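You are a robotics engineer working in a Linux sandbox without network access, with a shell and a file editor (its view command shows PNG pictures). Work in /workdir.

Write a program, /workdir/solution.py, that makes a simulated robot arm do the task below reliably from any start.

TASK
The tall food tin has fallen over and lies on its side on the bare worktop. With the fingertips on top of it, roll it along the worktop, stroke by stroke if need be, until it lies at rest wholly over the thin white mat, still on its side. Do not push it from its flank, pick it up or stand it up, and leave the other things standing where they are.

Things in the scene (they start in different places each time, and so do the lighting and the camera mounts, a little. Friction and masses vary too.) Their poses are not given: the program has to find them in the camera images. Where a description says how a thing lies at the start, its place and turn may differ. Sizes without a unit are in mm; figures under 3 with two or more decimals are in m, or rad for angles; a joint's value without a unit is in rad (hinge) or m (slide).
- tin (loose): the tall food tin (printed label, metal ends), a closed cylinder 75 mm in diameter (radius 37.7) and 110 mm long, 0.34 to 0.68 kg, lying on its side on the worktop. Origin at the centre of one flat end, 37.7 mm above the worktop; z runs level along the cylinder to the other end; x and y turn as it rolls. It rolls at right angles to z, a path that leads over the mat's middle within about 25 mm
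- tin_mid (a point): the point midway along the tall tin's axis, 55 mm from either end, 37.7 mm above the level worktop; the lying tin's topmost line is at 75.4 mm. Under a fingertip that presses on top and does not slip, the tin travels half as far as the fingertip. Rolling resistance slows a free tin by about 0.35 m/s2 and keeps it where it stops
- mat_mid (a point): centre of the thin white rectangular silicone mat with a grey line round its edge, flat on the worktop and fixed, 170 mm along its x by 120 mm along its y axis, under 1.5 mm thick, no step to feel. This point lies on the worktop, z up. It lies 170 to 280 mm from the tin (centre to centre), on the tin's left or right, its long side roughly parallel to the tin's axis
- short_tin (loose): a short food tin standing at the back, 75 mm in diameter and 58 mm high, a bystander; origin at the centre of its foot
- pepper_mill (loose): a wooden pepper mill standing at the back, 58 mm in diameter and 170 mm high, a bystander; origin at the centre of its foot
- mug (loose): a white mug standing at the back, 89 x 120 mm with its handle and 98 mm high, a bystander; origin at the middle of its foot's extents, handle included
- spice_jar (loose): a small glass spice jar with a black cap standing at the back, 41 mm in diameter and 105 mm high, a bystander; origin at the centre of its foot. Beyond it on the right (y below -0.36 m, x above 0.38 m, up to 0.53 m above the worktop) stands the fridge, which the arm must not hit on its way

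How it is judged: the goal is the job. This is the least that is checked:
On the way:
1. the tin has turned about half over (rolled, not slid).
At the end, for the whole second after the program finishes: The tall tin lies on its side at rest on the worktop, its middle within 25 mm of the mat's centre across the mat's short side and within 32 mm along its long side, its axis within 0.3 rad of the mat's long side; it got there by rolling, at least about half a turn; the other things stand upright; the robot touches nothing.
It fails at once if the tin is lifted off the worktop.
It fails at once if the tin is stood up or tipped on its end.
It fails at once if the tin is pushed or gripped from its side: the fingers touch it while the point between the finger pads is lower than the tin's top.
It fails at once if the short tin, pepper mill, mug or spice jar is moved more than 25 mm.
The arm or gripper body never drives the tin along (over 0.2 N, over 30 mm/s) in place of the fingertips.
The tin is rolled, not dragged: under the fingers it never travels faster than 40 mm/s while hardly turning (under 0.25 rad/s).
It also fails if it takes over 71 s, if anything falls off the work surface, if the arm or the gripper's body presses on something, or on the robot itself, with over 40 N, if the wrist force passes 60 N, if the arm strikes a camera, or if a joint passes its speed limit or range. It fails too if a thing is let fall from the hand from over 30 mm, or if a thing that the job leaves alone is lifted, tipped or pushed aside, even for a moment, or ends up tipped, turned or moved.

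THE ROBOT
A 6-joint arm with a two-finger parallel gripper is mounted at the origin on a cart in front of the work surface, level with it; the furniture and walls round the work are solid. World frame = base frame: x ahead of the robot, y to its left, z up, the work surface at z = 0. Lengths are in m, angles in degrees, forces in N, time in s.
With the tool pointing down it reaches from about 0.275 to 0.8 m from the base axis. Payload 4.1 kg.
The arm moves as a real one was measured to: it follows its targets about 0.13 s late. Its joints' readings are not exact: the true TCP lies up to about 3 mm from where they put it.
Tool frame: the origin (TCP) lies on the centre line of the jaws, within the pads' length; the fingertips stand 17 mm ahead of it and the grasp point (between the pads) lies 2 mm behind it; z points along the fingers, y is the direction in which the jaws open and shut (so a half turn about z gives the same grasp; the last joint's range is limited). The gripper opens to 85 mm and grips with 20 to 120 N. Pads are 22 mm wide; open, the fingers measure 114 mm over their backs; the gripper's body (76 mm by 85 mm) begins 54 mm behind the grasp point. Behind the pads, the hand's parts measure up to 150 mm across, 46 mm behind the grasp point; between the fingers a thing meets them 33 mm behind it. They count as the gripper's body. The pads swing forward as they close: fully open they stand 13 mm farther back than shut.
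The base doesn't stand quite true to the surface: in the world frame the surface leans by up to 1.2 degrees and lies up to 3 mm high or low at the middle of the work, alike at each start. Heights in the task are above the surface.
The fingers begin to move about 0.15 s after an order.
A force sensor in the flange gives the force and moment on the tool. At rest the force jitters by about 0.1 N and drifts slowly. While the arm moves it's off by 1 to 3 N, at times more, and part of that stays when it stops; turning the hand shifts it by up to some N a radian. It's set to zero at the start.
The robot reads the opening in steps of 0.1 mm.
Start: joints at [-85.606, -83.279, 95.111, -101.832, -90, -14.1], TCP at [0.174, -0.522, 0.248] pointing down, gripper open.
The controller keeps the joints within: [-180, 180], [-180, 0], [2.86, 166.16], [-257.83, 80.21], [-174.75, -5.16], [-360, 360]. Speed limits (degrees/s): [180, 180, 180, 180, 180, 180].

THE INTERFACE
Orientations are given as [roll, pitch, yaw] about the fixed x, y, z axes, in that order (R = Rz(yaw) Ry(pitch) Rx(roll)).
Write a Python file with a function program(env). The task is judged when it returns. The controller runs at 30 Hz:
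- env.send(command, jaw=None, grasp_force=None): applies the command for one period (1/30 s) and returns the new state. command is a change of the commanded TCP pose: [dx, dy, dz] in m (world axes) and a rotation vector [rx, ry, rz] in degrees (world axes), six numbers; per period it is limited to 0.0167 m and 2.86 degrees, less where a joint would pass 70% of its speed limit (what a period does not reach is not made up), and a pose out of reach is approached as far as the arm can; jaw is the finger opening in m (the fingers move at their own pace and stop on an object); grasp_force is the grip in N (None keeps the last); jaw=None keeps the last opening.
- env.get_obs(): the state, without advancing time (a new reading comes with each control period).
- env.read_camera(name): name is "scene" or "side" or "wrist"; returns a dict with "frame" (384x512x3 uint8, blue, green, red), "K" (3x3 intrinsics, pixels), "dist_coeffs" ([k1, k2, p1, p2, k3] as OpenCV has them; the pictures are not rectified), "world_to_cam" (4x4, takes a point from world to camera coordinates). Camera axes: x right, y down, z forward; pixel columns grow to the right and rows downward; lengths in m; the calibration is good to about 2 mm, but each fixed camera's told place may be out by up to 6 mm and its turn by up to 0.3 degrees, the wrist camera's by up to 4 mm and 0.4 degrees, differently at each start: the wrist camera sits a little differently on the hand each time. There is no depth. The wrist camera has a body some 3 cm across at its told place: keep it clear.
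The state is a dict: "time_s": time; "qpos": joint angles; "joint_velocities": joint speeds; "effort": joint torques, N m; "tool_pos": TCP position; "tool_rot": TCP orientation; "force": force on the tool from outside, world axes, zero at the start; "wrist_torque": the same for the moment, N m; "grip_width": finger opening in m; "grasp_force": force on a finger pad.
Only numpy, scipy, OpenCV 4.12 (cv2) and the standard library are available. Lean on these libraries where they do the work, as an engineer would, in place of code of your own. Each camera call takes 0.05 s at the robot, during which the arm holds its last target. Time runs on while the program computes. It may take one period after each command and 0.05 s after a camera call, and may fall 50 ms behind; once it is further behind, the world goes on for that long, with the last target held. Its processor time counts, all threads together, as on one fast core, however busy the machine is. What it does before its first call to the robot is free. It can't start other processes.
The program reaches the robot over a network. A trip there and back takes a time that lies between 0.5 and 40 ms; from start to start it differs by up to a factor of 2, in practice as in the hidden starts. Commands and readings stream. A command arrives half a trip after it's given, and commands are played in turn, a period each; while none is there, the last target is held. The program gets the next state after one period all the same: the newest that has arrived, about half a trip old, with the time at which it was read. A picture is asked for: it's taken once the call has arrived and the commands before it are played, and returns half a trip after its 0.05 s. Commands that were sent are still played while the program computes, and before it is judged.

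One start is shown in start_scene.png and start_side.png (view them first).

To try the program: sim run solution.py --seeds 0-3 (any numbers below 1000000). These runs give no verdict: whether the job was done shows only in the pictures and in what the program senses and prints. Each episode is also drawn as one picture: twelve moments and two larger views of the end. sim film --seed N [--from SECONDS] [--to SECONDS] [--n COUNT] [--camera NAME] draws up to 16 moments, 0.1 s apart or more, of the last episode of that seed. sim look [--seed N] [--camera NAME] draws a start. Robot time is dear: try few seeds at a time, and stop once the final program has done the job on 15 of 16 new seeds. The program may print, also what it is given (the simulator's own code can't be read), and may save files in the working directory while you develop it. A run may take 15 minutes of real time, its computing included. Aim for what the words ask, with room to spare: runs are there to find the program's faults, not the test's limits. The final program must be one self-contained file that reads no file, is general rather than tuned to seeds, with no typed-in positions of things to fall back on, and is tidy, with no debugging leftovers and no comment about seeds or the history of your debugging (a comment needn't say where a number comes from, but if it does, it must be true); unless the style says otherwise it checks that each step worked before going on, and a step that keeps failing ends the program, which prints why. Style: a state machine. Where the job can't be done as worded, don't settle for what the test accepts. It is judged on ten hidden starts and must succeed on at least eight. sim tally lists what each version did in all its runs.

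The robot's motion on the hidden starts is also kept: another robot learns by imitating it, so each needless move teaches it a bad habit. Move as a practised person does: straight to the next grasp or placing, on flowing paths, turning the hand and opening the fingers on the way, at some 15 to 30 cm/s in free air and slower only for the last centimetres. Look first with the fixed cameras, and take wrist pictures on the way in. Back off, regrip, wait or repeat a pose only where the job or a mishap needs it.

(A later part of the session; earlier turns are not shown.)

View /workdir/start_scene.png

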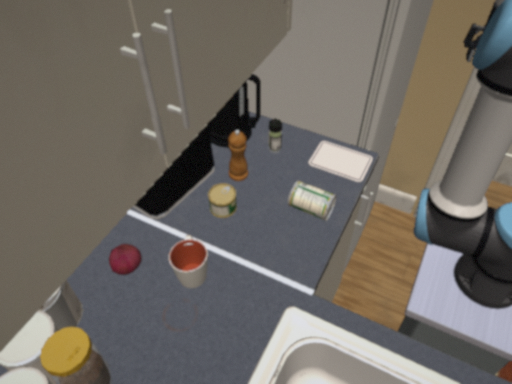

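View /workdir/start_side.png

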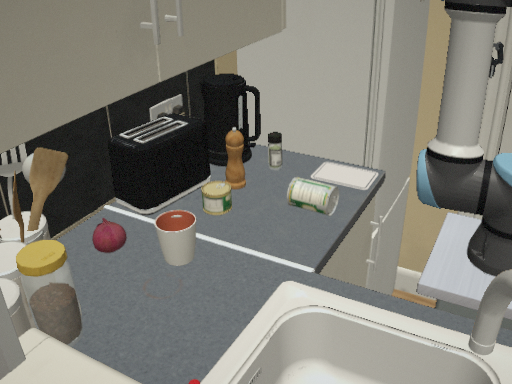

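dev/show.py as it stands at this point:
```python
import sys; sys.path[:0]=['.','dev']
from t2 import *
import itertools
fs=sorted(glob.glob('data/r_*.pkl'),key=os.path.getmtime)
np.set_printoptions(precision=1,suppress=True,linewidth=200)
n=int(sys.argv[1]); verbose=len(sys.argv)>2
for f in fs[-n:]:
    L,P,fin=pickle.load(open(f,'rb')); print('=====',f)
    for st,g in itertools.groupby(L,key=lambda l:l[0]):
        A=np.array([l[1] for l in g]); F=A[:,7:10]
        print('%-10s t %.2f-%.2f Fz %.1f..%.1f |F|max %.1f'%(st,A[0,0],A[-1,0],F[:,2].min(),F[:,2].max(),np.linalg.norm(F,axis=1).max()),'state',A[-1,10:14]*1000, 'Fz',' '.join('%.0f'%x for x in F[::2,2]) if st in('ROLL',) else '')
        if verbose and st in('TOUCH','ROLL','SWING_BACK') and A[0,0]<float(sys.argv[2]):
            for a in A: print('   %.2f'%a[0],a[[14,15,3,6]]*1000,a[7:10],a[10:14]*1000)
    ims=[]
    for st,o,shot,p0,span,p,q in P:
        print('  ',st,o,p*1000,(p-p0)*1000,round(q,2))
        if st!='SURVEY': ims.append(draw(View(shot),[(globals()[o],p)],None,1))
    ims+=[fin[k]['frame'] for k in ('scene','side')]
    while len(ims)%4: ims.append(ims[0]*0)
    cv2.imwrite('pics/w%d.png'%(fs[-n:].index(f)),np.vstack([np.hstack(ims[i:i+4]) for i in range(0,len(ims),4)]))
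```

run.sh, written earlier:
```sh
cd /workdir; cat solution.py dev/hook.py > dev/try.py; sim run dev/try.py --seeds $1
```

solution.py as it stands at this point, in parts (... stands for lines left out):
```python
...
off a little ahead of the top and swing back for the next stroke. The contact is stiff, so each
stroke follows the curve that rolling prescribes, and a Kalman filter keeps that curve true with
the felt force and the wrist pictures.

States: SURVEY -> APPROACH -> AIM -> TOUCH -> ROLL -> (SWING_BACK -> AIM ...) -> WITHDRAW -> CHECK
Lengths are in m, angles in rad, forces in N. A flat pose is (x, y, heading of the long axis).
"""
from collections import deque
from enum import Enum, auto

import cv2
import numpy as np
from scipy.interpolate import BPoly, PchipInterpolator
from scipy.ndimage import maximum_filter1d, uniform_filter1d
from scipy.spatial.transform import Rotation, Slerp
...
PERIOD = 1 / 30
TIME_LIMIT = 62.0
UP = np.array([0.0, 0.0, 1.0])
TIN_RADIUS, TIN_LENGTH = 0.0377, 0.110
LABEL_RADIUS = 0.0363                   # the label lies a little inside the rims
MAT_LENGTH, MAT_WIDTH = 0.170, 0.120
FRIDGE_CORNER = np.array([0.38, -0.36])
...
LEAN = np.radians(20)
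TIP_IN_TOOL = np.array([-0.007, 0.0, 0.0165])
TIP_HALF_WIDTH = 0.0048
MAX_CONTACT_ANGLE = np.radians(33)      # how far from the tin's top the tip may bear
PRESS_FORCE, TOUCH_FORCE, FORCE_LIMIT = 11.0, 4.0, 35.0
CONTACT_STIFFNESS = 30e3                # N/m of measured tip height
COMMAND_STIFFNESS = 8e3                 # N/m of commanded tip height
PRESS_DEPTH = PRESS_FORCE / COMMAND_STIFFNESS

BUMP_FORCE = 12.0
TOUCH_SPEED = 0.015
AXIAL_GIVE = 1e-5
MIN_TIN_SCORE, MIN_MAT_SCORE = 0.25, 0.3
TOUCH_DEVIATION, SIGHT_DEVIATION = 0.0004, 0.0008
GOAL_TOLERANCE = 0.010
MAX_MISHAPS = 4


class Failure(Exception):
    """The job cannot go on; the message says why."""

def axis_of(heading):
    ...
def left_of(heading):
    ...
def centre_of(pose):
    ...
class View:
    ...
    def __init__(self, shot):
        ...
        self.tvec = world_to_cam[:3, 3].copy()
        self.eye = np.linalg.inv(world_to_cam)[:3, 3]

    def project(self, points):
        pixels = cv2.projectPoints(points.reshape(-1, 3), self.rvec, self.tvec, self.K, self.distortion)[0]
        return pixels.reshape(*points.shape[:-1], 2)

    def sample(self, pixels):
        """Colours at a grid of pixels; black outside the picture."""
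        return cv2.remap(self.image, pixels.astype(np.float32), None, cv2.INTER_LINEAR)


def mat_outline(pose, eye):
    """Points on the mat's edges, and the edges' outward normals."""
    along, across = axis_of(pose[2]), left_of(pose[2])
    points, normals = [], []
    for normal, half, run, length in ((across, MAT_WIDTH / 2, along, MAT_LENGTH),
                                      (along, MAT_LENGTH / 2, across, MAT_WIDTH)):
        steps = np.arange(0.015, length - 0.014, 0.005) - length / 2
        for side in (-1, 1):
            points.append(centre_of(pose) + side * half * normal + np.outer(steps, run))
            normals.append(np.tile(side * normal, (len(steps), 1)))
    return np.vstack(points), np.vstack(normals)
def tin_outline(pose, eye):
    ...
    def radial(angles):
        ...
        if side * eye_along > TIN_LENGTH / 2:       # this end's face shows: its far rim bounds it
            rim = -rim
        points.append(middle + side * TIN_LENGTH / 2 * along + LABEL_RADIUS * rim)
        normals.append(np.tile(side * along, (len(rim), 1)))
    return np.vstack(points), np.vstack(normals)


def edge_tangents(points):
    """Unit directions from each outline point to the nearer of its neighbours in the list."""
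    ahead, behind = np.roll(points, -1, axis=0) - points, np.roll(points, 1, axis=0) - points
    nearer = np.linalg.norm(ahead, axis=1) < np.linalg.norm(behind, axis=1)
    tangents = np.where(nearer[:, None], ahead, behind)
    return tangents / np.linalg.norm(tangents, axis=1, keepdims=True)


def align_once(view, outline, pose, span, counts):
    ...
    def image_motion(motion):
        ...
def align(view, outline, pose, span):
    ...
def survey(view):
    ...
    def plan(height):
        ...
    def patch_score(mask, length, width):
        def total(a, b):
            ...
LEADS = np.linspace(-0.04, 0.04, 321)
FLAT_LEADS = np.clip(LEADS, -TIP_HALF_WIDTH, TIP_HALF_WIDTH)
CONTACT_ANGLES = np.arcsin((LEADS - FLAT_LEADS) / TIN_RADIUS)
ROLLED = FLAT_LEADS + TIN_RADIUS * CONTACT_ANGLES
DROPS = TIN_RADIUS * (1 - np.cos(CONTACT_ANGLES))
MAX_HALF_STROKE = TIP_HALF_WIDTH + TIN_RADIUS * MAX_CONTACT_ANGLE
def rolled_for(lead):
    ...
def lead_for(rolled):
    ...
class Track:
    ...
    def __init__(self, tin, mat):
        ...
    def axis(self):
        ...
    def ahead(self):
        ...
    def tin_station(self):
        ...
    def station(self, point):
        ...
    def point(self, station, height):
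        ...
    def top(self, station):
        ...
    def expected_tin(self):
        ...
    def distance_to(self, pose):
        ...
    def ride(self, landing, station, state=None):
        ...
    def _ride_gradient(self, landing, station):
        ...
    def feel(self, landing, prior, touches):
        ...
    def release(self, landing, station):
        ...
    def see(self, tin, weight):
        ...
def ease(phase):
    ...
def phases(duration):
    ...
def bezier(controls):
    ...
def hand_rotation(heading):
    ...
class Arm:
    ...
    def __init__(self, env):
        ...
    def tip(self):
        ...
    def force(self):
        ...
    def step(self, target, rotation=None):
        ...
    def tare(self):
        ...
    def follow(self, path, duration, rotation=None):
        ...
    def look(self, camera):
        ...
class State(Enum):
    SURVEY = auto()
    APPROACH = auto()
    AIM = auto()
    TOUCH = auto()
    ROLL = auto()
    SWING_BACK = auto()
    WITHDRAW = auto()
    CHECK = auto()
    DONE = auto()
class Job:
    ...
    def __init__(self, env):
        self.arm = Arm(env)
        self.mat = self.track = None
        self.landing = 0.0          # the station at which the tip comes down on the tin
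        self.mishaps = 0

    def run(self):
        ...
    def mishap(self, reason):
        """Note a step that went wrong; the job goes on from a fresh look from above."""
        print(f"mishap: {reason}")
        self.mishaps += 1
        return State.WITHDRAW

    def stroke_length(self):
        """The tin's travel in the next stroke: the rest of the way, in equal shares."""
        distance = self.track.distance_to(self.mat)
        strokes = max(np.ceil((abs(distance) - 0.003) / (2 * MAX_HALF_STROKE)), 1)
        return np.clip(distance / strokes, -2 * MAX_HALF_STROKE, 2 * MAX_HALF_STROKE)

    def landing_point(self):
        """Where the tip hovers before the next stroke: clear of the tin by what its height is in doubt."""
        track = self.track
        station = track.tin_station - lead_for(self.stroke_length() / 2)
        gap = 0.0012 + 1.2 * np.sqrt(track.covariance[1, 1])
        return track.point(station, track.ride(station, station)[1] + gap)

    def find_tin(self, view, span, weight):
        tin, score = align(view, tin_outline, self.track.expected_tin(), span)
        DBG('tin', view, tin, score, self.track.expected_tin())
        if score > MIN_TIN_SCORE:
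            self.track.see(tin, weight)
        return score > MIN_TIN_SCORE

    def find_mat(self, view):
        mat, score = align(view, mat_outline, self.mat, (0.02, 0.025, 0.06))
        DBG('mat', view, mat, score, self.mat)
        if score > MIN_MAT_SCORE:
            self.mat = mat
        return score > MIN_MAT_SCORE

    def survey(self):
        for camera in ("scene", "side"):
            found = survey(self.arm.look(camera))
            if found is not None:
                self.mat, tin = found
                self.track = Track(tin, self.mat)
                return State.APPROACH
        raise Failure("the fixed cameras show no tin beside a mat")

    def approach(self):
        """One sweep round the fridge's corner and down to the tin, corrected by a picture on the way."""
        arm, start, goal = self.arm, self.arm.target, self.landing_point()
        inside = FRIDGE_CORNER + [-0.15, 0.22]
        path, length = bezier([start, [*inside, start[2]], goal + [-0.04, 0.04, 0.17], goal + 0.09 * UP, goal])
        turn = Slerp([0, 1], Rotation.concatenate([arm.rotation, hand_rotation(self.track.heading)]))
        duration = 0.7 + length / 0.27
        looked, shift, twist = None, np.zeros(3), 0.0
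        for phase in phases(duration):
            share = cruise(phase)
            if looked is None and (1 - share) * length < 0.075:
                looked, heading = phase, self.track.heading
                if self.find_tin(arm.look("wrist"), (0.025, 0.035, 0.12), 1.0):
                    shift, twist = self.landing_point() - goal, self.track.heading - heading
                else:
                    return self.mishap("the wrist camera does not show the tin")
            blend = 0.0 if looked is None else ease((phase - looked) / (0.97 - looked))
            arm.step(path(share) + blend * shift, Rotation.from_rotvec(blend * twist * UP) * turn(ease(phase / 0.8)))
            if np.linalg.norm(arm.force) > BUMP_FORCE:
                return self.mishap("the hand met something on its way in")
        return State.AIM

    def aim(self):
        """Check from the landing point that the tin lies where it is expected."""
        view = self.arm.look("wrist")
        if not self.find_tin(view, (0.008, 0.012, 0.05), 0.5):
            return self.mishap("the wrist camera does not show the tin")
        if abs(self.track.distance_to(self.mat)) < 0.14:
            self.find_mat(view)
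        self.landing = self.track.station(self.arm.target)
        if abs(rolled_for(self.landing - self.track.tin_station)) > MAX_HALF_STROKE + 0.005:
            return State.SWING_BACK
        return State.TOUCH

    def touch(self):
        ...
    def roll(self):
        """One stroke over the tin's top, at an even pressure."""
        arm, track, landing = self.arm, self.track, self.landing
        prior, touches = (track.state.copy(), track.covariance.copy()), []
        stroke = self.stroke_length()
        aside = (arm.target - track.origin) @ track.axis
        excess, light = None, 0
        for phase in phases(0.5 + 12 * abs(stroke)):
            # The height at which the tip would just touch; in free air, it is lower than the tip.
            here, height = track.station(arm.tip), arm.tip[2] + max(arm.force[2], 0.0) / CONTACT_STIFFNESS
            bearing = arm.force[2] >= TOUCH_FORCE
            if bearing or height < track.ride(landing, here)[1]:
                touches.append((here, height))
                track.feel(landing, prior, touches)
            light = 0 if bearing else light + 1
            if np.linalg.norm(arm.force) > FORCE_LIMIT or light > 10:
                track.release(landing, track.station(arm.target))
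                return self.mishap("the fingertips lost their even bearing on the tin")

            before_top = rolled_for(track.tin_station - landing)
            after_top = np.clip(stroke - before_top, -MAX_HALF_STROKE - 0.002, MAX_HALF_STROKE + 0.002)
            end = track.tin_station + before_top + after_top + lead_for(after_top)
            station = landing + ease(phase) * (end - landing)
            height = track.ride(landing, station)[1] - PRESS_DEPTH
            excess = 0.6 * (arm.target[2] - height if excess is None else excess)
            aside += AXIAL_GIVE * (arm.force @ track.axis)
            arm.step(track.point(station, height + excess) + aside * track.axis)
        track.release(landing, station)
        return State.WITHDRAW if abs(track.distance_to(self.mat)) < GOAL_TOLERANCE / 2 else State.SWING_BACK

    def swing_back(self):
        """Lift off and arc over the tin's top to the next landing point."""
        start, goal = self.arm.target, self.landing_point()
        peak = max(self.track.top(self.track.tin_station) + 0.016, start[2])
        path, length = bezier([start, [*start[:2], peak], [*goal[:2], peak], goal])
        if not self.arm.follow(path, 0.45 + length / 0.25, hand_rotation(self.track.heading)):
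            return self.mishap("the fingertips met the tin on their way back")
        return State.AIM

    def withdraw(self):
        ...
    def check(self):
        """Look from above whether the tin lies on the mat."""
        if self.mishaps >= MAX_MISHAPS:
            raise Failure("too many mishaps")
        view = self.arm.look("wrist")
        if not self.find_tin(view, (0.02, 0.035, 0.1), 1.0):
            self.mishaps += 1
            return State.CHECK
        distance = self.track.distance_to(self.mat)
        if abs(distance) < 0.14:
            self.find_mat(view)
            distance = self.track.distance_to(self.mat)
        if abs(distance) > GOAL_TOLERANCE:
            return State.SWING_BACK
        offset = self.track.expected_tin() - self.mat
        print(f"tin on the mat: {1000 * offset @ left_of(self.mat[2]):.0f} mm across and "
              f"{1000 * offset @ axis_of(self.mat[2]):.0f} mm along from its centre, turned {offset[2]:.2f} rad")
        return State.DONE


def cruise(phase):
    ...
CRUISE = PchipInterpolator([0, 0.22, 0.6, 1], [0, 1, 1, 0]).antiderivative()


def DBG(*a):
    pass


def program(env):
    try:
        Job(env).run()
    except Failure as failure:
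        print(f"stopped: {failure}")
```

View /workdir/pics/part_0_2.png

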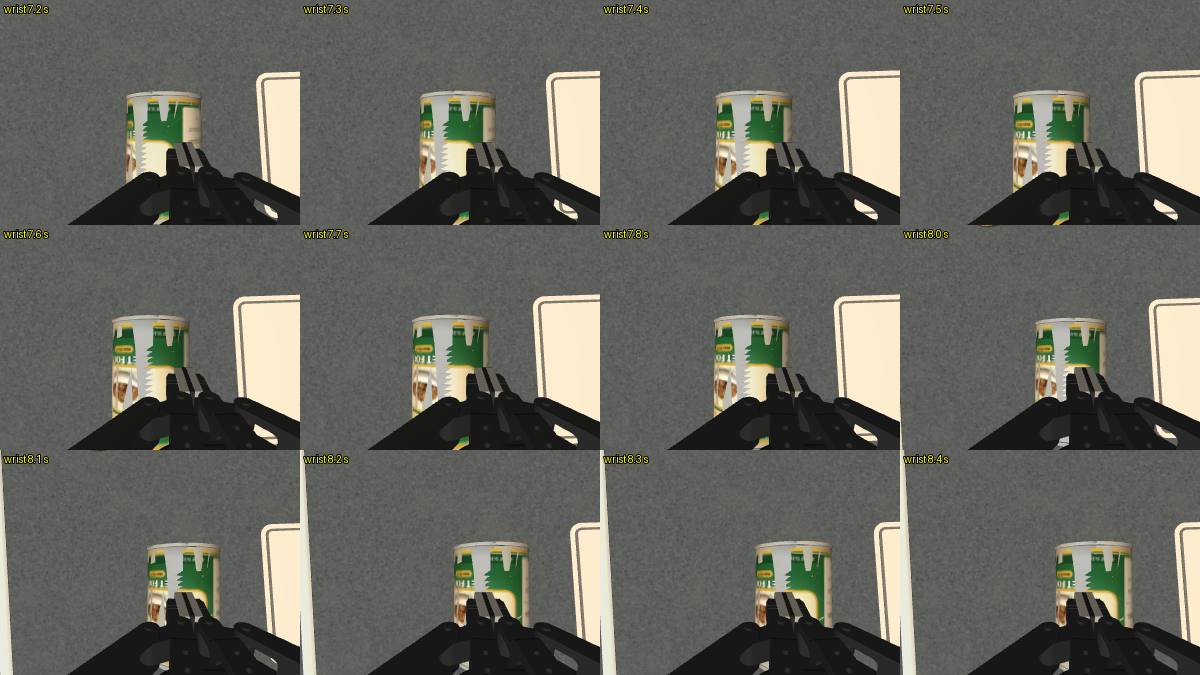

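```bash
cd /workdir; cat > dev/ed.py <<'E'
s=open('/workdir/solution.py').read()
def rep(a,b):
    global s
    assert a in s,a
    s=s.replace(a,b)
def between(a,b,new):
    global s
    i=s.index(a); j=s.index(b,i); s=s[:i]+new+s[j:]
def save(): open('/workdir/solution.py','w').write(s)
E
python3 - <<'E'
exec(open('dev/ed.py').read())
rep('''    def sample(self, pixels):
        """Colours at a grid of pixels; black outside the picture."""
        return cv2.remap(self.image, pixels.astype(np.float32), None, cv2.INTER_LINEAR)
''','''    def sample(self, pixels):
        """Colours at a grid of pixels; black outside the picture."""
        return cv2.remap(self.image, pixels.astype(np.float32), None, cv2.INTER_LINEAR)

    def blacked_out(self, *polygons):
        """A copy in which world polygons are painted black, so that no edge is sought there."""
        view = copy.copy(self)
        view.image = self.image.copy()
        cv2.fillPoly(view.image, [self.project(p).round().astype(np.int32) for p in polygons], (0, 0, 0))
        return view
''')
rep("from collections","import copy\nfrom collections")
rep("def edge_tangents",'''def rectangle(pose, length, width, height=0.0):
    signs = np.array([[1, 1], [1, -1], [-1, -1], [-1, 1]]) / 2
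    return centre_of(pose) + height * UP + signs @ [length * axis_of(pose[2]), width * left_of(pose[2])]


def without_tin(view, tin):
    """The picture with the tin blacked out, to find the mat in."""
    return view.blacked_out(rectangle(tin, TIN_LENGTH + 0.02, 2 * TIN_RADIUS + 0.008, 1.2 * TIN_RADIUS))


def without_mat_border(view, mat):
    """The picture with the mat's edge and grey line blacked out, to find the tin in."""
    return view.blacked_out(rectangle(mat, MAT_LENGTH, MAT_WIDTH), rectangle(mat, MAT_LENGTH - 0.014, MAT_WIDTH - 0.014))


def edge_tangents''')
between("    def find_tin","    def survey(self",'''    def locate(self, span, weight):
        """Take a wrist picture and refit the mat, if near, and the tin; False if it shows no tin."""
        view, expected = self.arm.look("wrist"), self.track.expected_tin()
        if abs(self.track.distance_to(self.mat)) < MAT_IN_SIGHT:
            mat, score = align(without_tin(view, expected), mat_outline, self.mat, self.mat_span)
            if score > MIN_MAT_SCORE:
                self.mat, self.mat_span = mat, NARROW_SPAN
                view = without_mat_border(view, mat)
        tin, score = align(view, tin_outline, expected, span)
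        if score > MIN_TIN_SCORE:
            self.track.see(tin, weight)
        return score > MIN_TIN_SCORE

''')
rep("        self.mat = self.track = None\n","        self.mat = self.track = None\n        self.mat_span = WIDE_SPAN\n        self.tin_in_doubt = False\n")
rep("        self.mishaps += 1\n        return State.WITHDRAW","        self.mishaps += 1\n        self.tin_in_doubt = True\n        return State.WITHDRAW")
rep("GOAL_TOLERANCE = 0.010","WIDE_SPAN, NARROW_SPAN = (0.025, 0.035, 0.12), (0.006, 0.009, 0.04)\nMAT_IN_SIGHT = 0.145\nGOAL_TOLERANCE = 0.012")
between("                looked, heading = phase","            blend =",'''                looked, surveyed = phase, self.track.expected_tin()
                if not self.locate(WIDE_SPAN, 1.0):
                    return self.mishap("the wrist camera does not show the tin")
                correction = self.track.expected_tin() - surveyed
                self.mat = self.mat + centre_of(correction)     # the fixed camera errs alike for both
                shift, twist = self.landing_point() - goal, correction[2]
''')
between('        view = self.arm.look("wrist")\n        if not self.find_tin(view, (0.008',"        self.landing =",'''        if not self.locate(NARROW_SPAN, 0.4):
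            return self.mishap("the wrist camera does not show the tin")
''')
between('        view = self.arm.look("wrist")\n        if not self.find_tin(view, (0.02',"        offset =",'''        if not self.locate(*((WIDE_SPAN, 1.0) if self.tin_in_doubt else (NARROW_SPAN, 0.4))):
            return self.mishap("the wrist camera does not show the tin")
        self.tin_in_doubt = False
        if abs(self.track.distance_to(self.mat)) > GOAL_TOLERANCE:
            return State.SWING_BACK
''')
between("def DBG","def program","")
rep('''0.003) / (2 * MAX_HALF_STROKE)), 1)
        return np.clip(distance / strokes, -2 * MAX_HALF_STROKE, 2 * MAX_HALF_STROKE)''','''0.004) / (2 * MAX_HALF_STROKE)), 1)
        return np.sign(distance) * min(abs(distance) / strokes + 0.001 * (strokes - 1), 2 * MAX_HALF_STROKE)''')
rep("in equal shares","in near-equal shares")
rep("gap = 0.0012 + 1.2 *","gap = 0.002 + 1.0 *")
rep("height = track.ride(landing, station)[1] - PRESS_DEPTH\n","height = track.ride(landing, station)[1] - PRESS_DEPTH * (1 - 0.7 * ease((phase - 0.6) / 0.4))\n")
rep("or light > 10:","or (light > 10 and phase < 0.9):")
rep("GOAL_TOLERANCE / 2","0.7 * GOAL_TOLERANCE")
between("    def swing_back","    def check",'''    def lift_off(self):
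        """The direction in which the tip leaves the tin without rolling it back: straight out from it."""
        track = self.track
        angle = np.interp(track.station(self.arm.target) - track.tin_station, LEADS, CONTACT_ANGLES)
        return UP + np.tan(np.clip(angle, -MAX_CONTACT_ANGLE, MAX_CONTACT_ANGLE)) * track.ahead

    def swing_back(self):
        """Lift off and arc over the tin's top to the next landing point."""
        start, goal = self.arm.target, self.landing_point()
        peak = max(self.track.top(self.track.tin_station) + 0.016, start[2])
        path, length = bezier([start, start + (peak - start[2]) * self.lift_off(), [*goal[:2], peak], goal])
        if not self.arm.follow(path, 0.45 + length / 0.25, hand_rotation(self.track.heading)):
            return self.mishap("the fingertips met the tin on their way back")
        return State.AIM

    def withdraw(self):
        """Lift off and rise to where the wrist camera overlooks the tin."""
        start = self.arm.target
        rise = self.track.top(self.track.tin_station) + 0.06 - start[2]
        if rise > 0.005:
            path, _ = bezier([start, start + 0.2 * rise * self.lift_off(), start + rise * UP])
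            self.arm.follow(path, 0.7)
        return State.CHECK

''')
save()
E
bash dev/run.sh 0-2; python3 dev/show.py 3
```

```text
seed 0: ran (16.71 s)
  peaks (forces smoothed over 0.04 s; joint_speed as a share of its limit): {'wrist_N': 22.72, 'joint_speed': 0.31}
  printed:
    tin on the mat: 1 mm across and 5 mm along from its centre, turned 0.01 rad
    log 386899774626
seed 1: ran (16.19 s)
  peaks (forces smoothed over 0.04 s; joint_speed as a share of its limit): {'wrist_N': 18.42, 'joint_speed': 0.23}
  printed:
    tin on the mat: 9 mm across and 4 mm along from its centre, turned 0.01 rad
    log 384993444414
seed 2: ran (16.68 s)
  peaks (forces smoothed over 0.04 s; joint_speed as a share of its limit): {'wrist_N': 24.21, 'joint_speed': 0.35}
  printed:
    tin on the mat: -0 mm across and -7 mm along from its centre, turned -0.04 rad
    log 389063720821
seed 0 drawn, picture: /workdir/pics/film_19_0.png
seed 1 drawn, picture: /workdir/pics/film_19_1.png
seed 2 drawn, picture: /workdir/pics/film_19_2.png
3 run
===== data/r_384993444414.pkl
APPROACH   t 0.09-3.42 Fz -3.0..5.1 |F|max 7.2 state [-3.9 75.4  0.  -0.1] Fz 
TOUCH      t 3.52-4.15 Fz -0.4..4.9 |F|max 5.2 state [-3.8 75.4  0.  -0.1] Fz 
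ROLL       t 4.18-5.28 Fz 7.1..14.0 |F|max 14.4 state [-6.  71.9 -4.8  2. ] Fz 8 10 10 9 8 7 8 8 10 13 14 11 13 11 11 11 8
SWING_BACK t 5.32-6.02 Fz -1.2..9.6 |F|max 10.0 state [46.3 71.9 -4.8  2. ] Fz 
TOUCH      t 6.11-6.38 Fz 0.2..5.3 |F|max 5.6 state [48.  71.9 -4.9  2.2] Fz 
ROLL       t 6.41-7.47 Fz 7.7..19.2 |F|max 20.0 state [47.6 71.8  5.   2.6] Fz 8 10 10 9 10 11 10 13 16 17 19 15 12 10 9 9 8
SWING_BACK t 7.51-8.18 Fz -0.3..7.5 |F|max 7.7 state [97.5 71.8  5.   2.6] Fz 
TOUCH      t 8.28-8.57 Fz -0.9..5.9 |F|max 6.7 state [98.  71.8  5.   2.7] Fz 
ROLL       t 8.61-9.64 Fz 4.8..18.3 |F|max 19.3 state [98.7 71.8  6.3  2.5] Fz 9 10 10 9 9 8 8 11 15 18 15 12 8 7 6 6
SWING_BACK t 9.68-10.34 Fz -2.1..5.2 |F|max 5.8 state [145.5  71.8   6.3   2.5] Fz 
TOUCH      t 10.43-10.73 Fz -1.5..5.7 |F|max 6.4 state [147.4  71.8   6.3   2.6] Fz 
ROLL       t 10.77-11.80 Fz 6.1..15.3 |F|max 16.0 state [146.7  71.8   7.    2.8] Fz 8 10 11 10 9 9 10 11 13 15 10 9 8 8 6 7
SWING_BACK t 11.83-12.50 Fz -3.5..6.8 |F|max 7.1 state [195.3  71.8   7.    2.8] Fz 
TOUCH      t 12.60-12.90 Fz -0.4..4.3 |F|max 4.3 state [196.2  71.8   7.    2.9] Fz 
ROLL       t 12.93-13.97 Fz 4.7..16.2 |F|max 17.3 state [196.5  71.8   7.4   2.8] Fz 7 10 9 10 10 9 10 12 14 15 14 11 9 7 5 5
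WITHDRAW   t 14.00-14.67 Fz -3.0..4.7 |F|max 5.3 state [242.8  71.8   7.4   2.8] Fz 
   SURVEY mat_outline [561.9 168.8   0. ] [ 1.9 -1.3  0. ] 0.62
   SURVEY tin_outline [567.5 -73.3   0. ] [-12.5   6.7   0. ] 0.58
   APPROACH tin_outline [565.  -77.3  20. ] [-2.5 -4.  20. ] 0.53
   AIM tin_outline [564.9 -77.   16.7] [-0.2  0.3 -3.3] 0.37
   AIM tin_outline [564.1 -22.8   8.7] [  0.1   2.1 -10. ] 0.36
   AIM mat_outline [555.3 161.8  10. ] [-4.2 -2.9 10. ] 0.73
   AIM tin_outline [563.3  27.4  41.3] [-0.   0.6 26.7] 0.45
   AIM mat_outline [554.8 171.6  10. ] [-0.5  9.7  0. ] 0.74
   AIM tin_outline [561.2  76.9  18.7] [-0.9  2.2 -6.7] 0.45
   AIM mat_outline [555.2 171.9  10. ] [0.4 0.3 0. ] 0.75
   AIM tin_outline [560.2 125.9  42.7] [-0.4  1.2 20. ] 0.6
   CHECK mat_outline [555.8 171.6  13.3] [ 0.6 -0.3  3.3] 0.48
   CHECK tin_outline [560.3 180.9  20.7] [  1.3   8.7 -10. ] 0.34
===== data/r_386899774626.pkl
APPROACH   t 0.09-3.58 Fz -3.4..1.0 |F|max 8.3 state [-4.  75.4  0.  -0.1] Fz 
TOUCH      t 3.67-4.38 Fz -0.3..6.9 |F|max 7.7 state [-3.7 75.4  0.  -0.1] Fz 
ROLL       t 4.41-5.51 Fz 8.4..21.2 |F|max 22.5 state [-3.8 72.4 -0.5 -0. ] Fz 10 13 13 12 11 11 12 14 19 21 19 11 11 10 11 9 9
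SWING_BACK t 5.54-6.24 Fz -0.8..7.8 |F|max 8.3 state [49.3 72.4 -0.5 -0. ] Fz 
TOUCH      t 6.33-6.67 Fz -0.9..4.9 |F|max 5.2 state [50.8 72.4 -0.6  0.1] Fz 
ROLL       t 6.70-7.80 Fz 6.5..19.8 |F|max 21.2 state [50.9 72.5 -6.7 -0. ] Fz 8 12 11 12 11 11 12 14 14 17 20 15 13 9 8 7 7
SWING_BACK t 7.83-8.53 Fz -2.3..6.7 |F|max 7.1 state [104.   72.5  -6.7  -0. ] Fz 
TOUCH      t 8.62-8.89 Fz -1.0..4.1 |F|max 4.4 state [105.   72.5  -6.7   0. ] Fz 
ROLL       t 8.93-10.03 Fz 6.2..20.7 |F|max 21.6 state [104.8  72.4  -6.7   0.1] Fz 7 12 12 12 12 13 13 15 17 19 21 15 11 10 9 9 8
SWING_BACK t 10.06-10.76 Fz -1.8..7.6 |F|max 7.7 state [157.1  72.4  -6.7   0.1] Fz 
TOUCH      t 10.86-11.16 Fz -1.3..4.4 |F|max 5.7 state [157.8  72.4  -6.7   0.2] Fz 
ROLL       t 11.19-12.26 Fz 6.4..19.3 |F|max 21.6 state [158.2  72.4  -7.1   0.1] Fz 8 13 12 13 12 12 14 15 18 19 18 13 10 8 7 6 6
SWING_BACK t 12.29-12.96 Fz -2.1..6.0 |F|max 6.1 state [208.2  72.4  -7.1   0.1] Fz 
TOUCH      t 13.05-13.35 Fz -0.2..7.4 |F|max 7.8 state [208.6  72.4  -7.1   0.1] Fz 
ROLL       t 13.38-14.48 Fz 9.4..20.8 |F|max 22.1 state [209.4  72.4  -6.7  -0.2] Fz 10 16 15 14 13 13 15 17 17 21 16 13 11 10 11 10 9
WITHDRAW   t 14.52-15.18 Fz -2.6..9.5 |F|max 9.8 state [262.4  72.4  -6.7  -0.2] Fz 
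   SURVEY mat_outline [ 456.9 -242.   -66.7] [  1.9   3.  -66.7] 0.71
   SURVEY tin_outline [483.3  17.  -66.7] [-11.7   2.    0. ] 0.57
   APPROACH tin_outline [489.5  20.7 -56.7] [ 6.2  3.7 10. ] 0.51
   AIM tin_outline [489.4  20.1 -50. ] [-0.  -0.6  6.7] 0.5
   AIM tin_outline [486.5 -34.5 -47.3] [-0.1 -1.9  6.7] 0.46
   AIM tin_outline [483.1 -88.5 -54.7] [-0.7 -1.3 -3.3] 0.45
   AIM mat_outline [ 461.7 -274.5  -66.7] [ -1.4 -36.2   0. ] 0.24
   AIM tin_outline [ 479.7 -141.2  -59.3] [-1.  -0.8 -6.7] 0.57
   AIM mat_outline [ 463.7 -245.4  -56.7] [ 0.6 -7.1 10. ] 0.63
   AIM tin_outline [ 472.5 -191.5  -62. ] [-5.  -0.2 -6.7] 0.51
   CHECK mat_outline [ 464.4 -247.5  -73.3] [  0.7  -2.2 -16.7] 0.59
   CHECK tin_outline [ 466.3 -247.   -61.3] [-6.1 -1.9 -3.3] 0.6
===== data/r_389063720821.pkl
APPROACH   t 0.09-3.82 Fz -2.7..2.5 |F|max 3.8 state [ 9.  75.4  0.   0.1] Fz 
TOUCH      t 3.91-4.54 Fz -0.4..5.7 |F|max 6.1 state [ 8.8 75.4  0.   0.1] Fz 
ROLL       t 4.58-5.67 Fz 9.0..21.5 |F|max 22.9 state [ 9.  73.   2.1 -0.1] Fz 9 11 11 9 10 9 10 15 18 22 21 13 11 12 11 11 10
SWING_BACK t 5.71-6.41 Fz -1.8..9.6 |F|max 10.7 state [62.  73.   2.1 -0.1] Fz 
TOUCH      t 6.51-6.88 Fz -0.4..6.0 |F|max 6.1 state [63.4 73.   2.   0.1] Fz 
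ROLL       t 6.91-7.97 Fz 7.9..22.1 |F|max 22.7 state [64.3 73.1 -5.3 -0.4] Fz 8 11 11 11 11 12 13 14 16 18 22 17 13 11 9 8 8
SWING_BACK t 8.01-8.68 Fz -1.5..7.6 |F|max 8.2 state [115.   73.1  -5.3  -0.4] Fz 
TOUCH      t 8.77-9.07 Fz -0.8..6.0 |F|max 6.6 state [115.7  73.1  -5.3  -0.4] Fz 
ROLL       t 9.10-10.17 Fz 7.3..20.9 |F|max 22.0 state [116.2  73.1  -5.7  -0.5] Fz 10 12 12 12 12 13 12 14 18 21 19 14 11 12 10 7 7
SWING_BACK t 10.20-10.87 Fz -1.5..7.0 |F|max 7.4 state [165.5  73.1  -5.7  -0.5] Fz 
TOUCH      t 10.96-11.26 Fz -0.2..5.6 |F|max 5.8 state [166.2  73.1  -5.7  -0.5] Fz 
ROLL       t 11.29-12.32 Fz 7.0..21.0 |F|max 22.3 state [166.7  73.   -6.1  -0.6] Fz 9 12 13 11 12 12 13 16 19 21 20 13 11 8 8 7
SWING_BACK t 12.36-13.03 Fz -2.2..7.1 |F|max 7.6 state [213.5  73.   -6.1  -0.6] Fz 
TOUCH      t 13.12-13.43 Fz -0.5..4.6 |F|max 4.9 state [214.5  73.   -6.1  -0.6] Fz 
ROLL       t 13.46-14.46 Fz 6.1..20.3 |F|max 21.9 state [214.8  73.   -6.5  -0.7] Fz 8 13 12 12 11 13 13 17 19 20 15 13 9 7 7 6
WITHDRAW   t 14.49-15.16 Fz -1.9..6.5 |F|max 7.3 state [260.   73.   -6.5  -0.7] Fz 
   SURVEY mat_outline [ 453.6 -140.3  -66.7] [ -1.4  -0.3 -66.7] 0.71
   SURVEY tin_outline [ 470.8  104.4 -116.7] [ -4.2  -0.6 -50. ] 0.62
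   APPROACH tin_outline [470.8  95.3 -86.7] [-0.  -9.2 30. ] 0.42
   AIM tin_outline [471.8  95.6 -93.3] [ 1.   0.4 -6.7] 0.49
   AIM tin_outline [466.7  40.8 -92.7] [ 0.3 -1.8 -3.3] 0.46
   AIM mat_outline [ 455.1 -152.5  -56.7] [ 1.5 -3.  10. ] 0.63
   AIM tin_outline [ 462.4  -10.8 -107.3] [  0.5  -0.9 -16.7] 0.55
   AIM mat_outline [ 455.1 -152.7  -63.3] [-0.  -0.1 -6.7] 0.51
   AIM tin_outline [ 457.   -60.9 -107.3] [ -0.3  -0.9 -10. ] 0.6
   AIM mat_outline [ 455.  -154.5  -56.7] [-0.1 -1.8  6.7] 0.75
   AIM tin_outline [ 452.  -108.8 -101.3] [-0.3 -1.2  0. ] 0.62
   CHECK mat_outline [ 454.3 -155.6  -63.3] [-0.7 -1.2 -6.7] 0.71
   CHECK tin_outline [ 447.4 -155.7 -104.7] [-0.2 -1.8 -3.3] 0.62
```

View /workdir/pics/w0.png

View /workdir/pics/w1.png

View /workdir/pics/film_19_1.png

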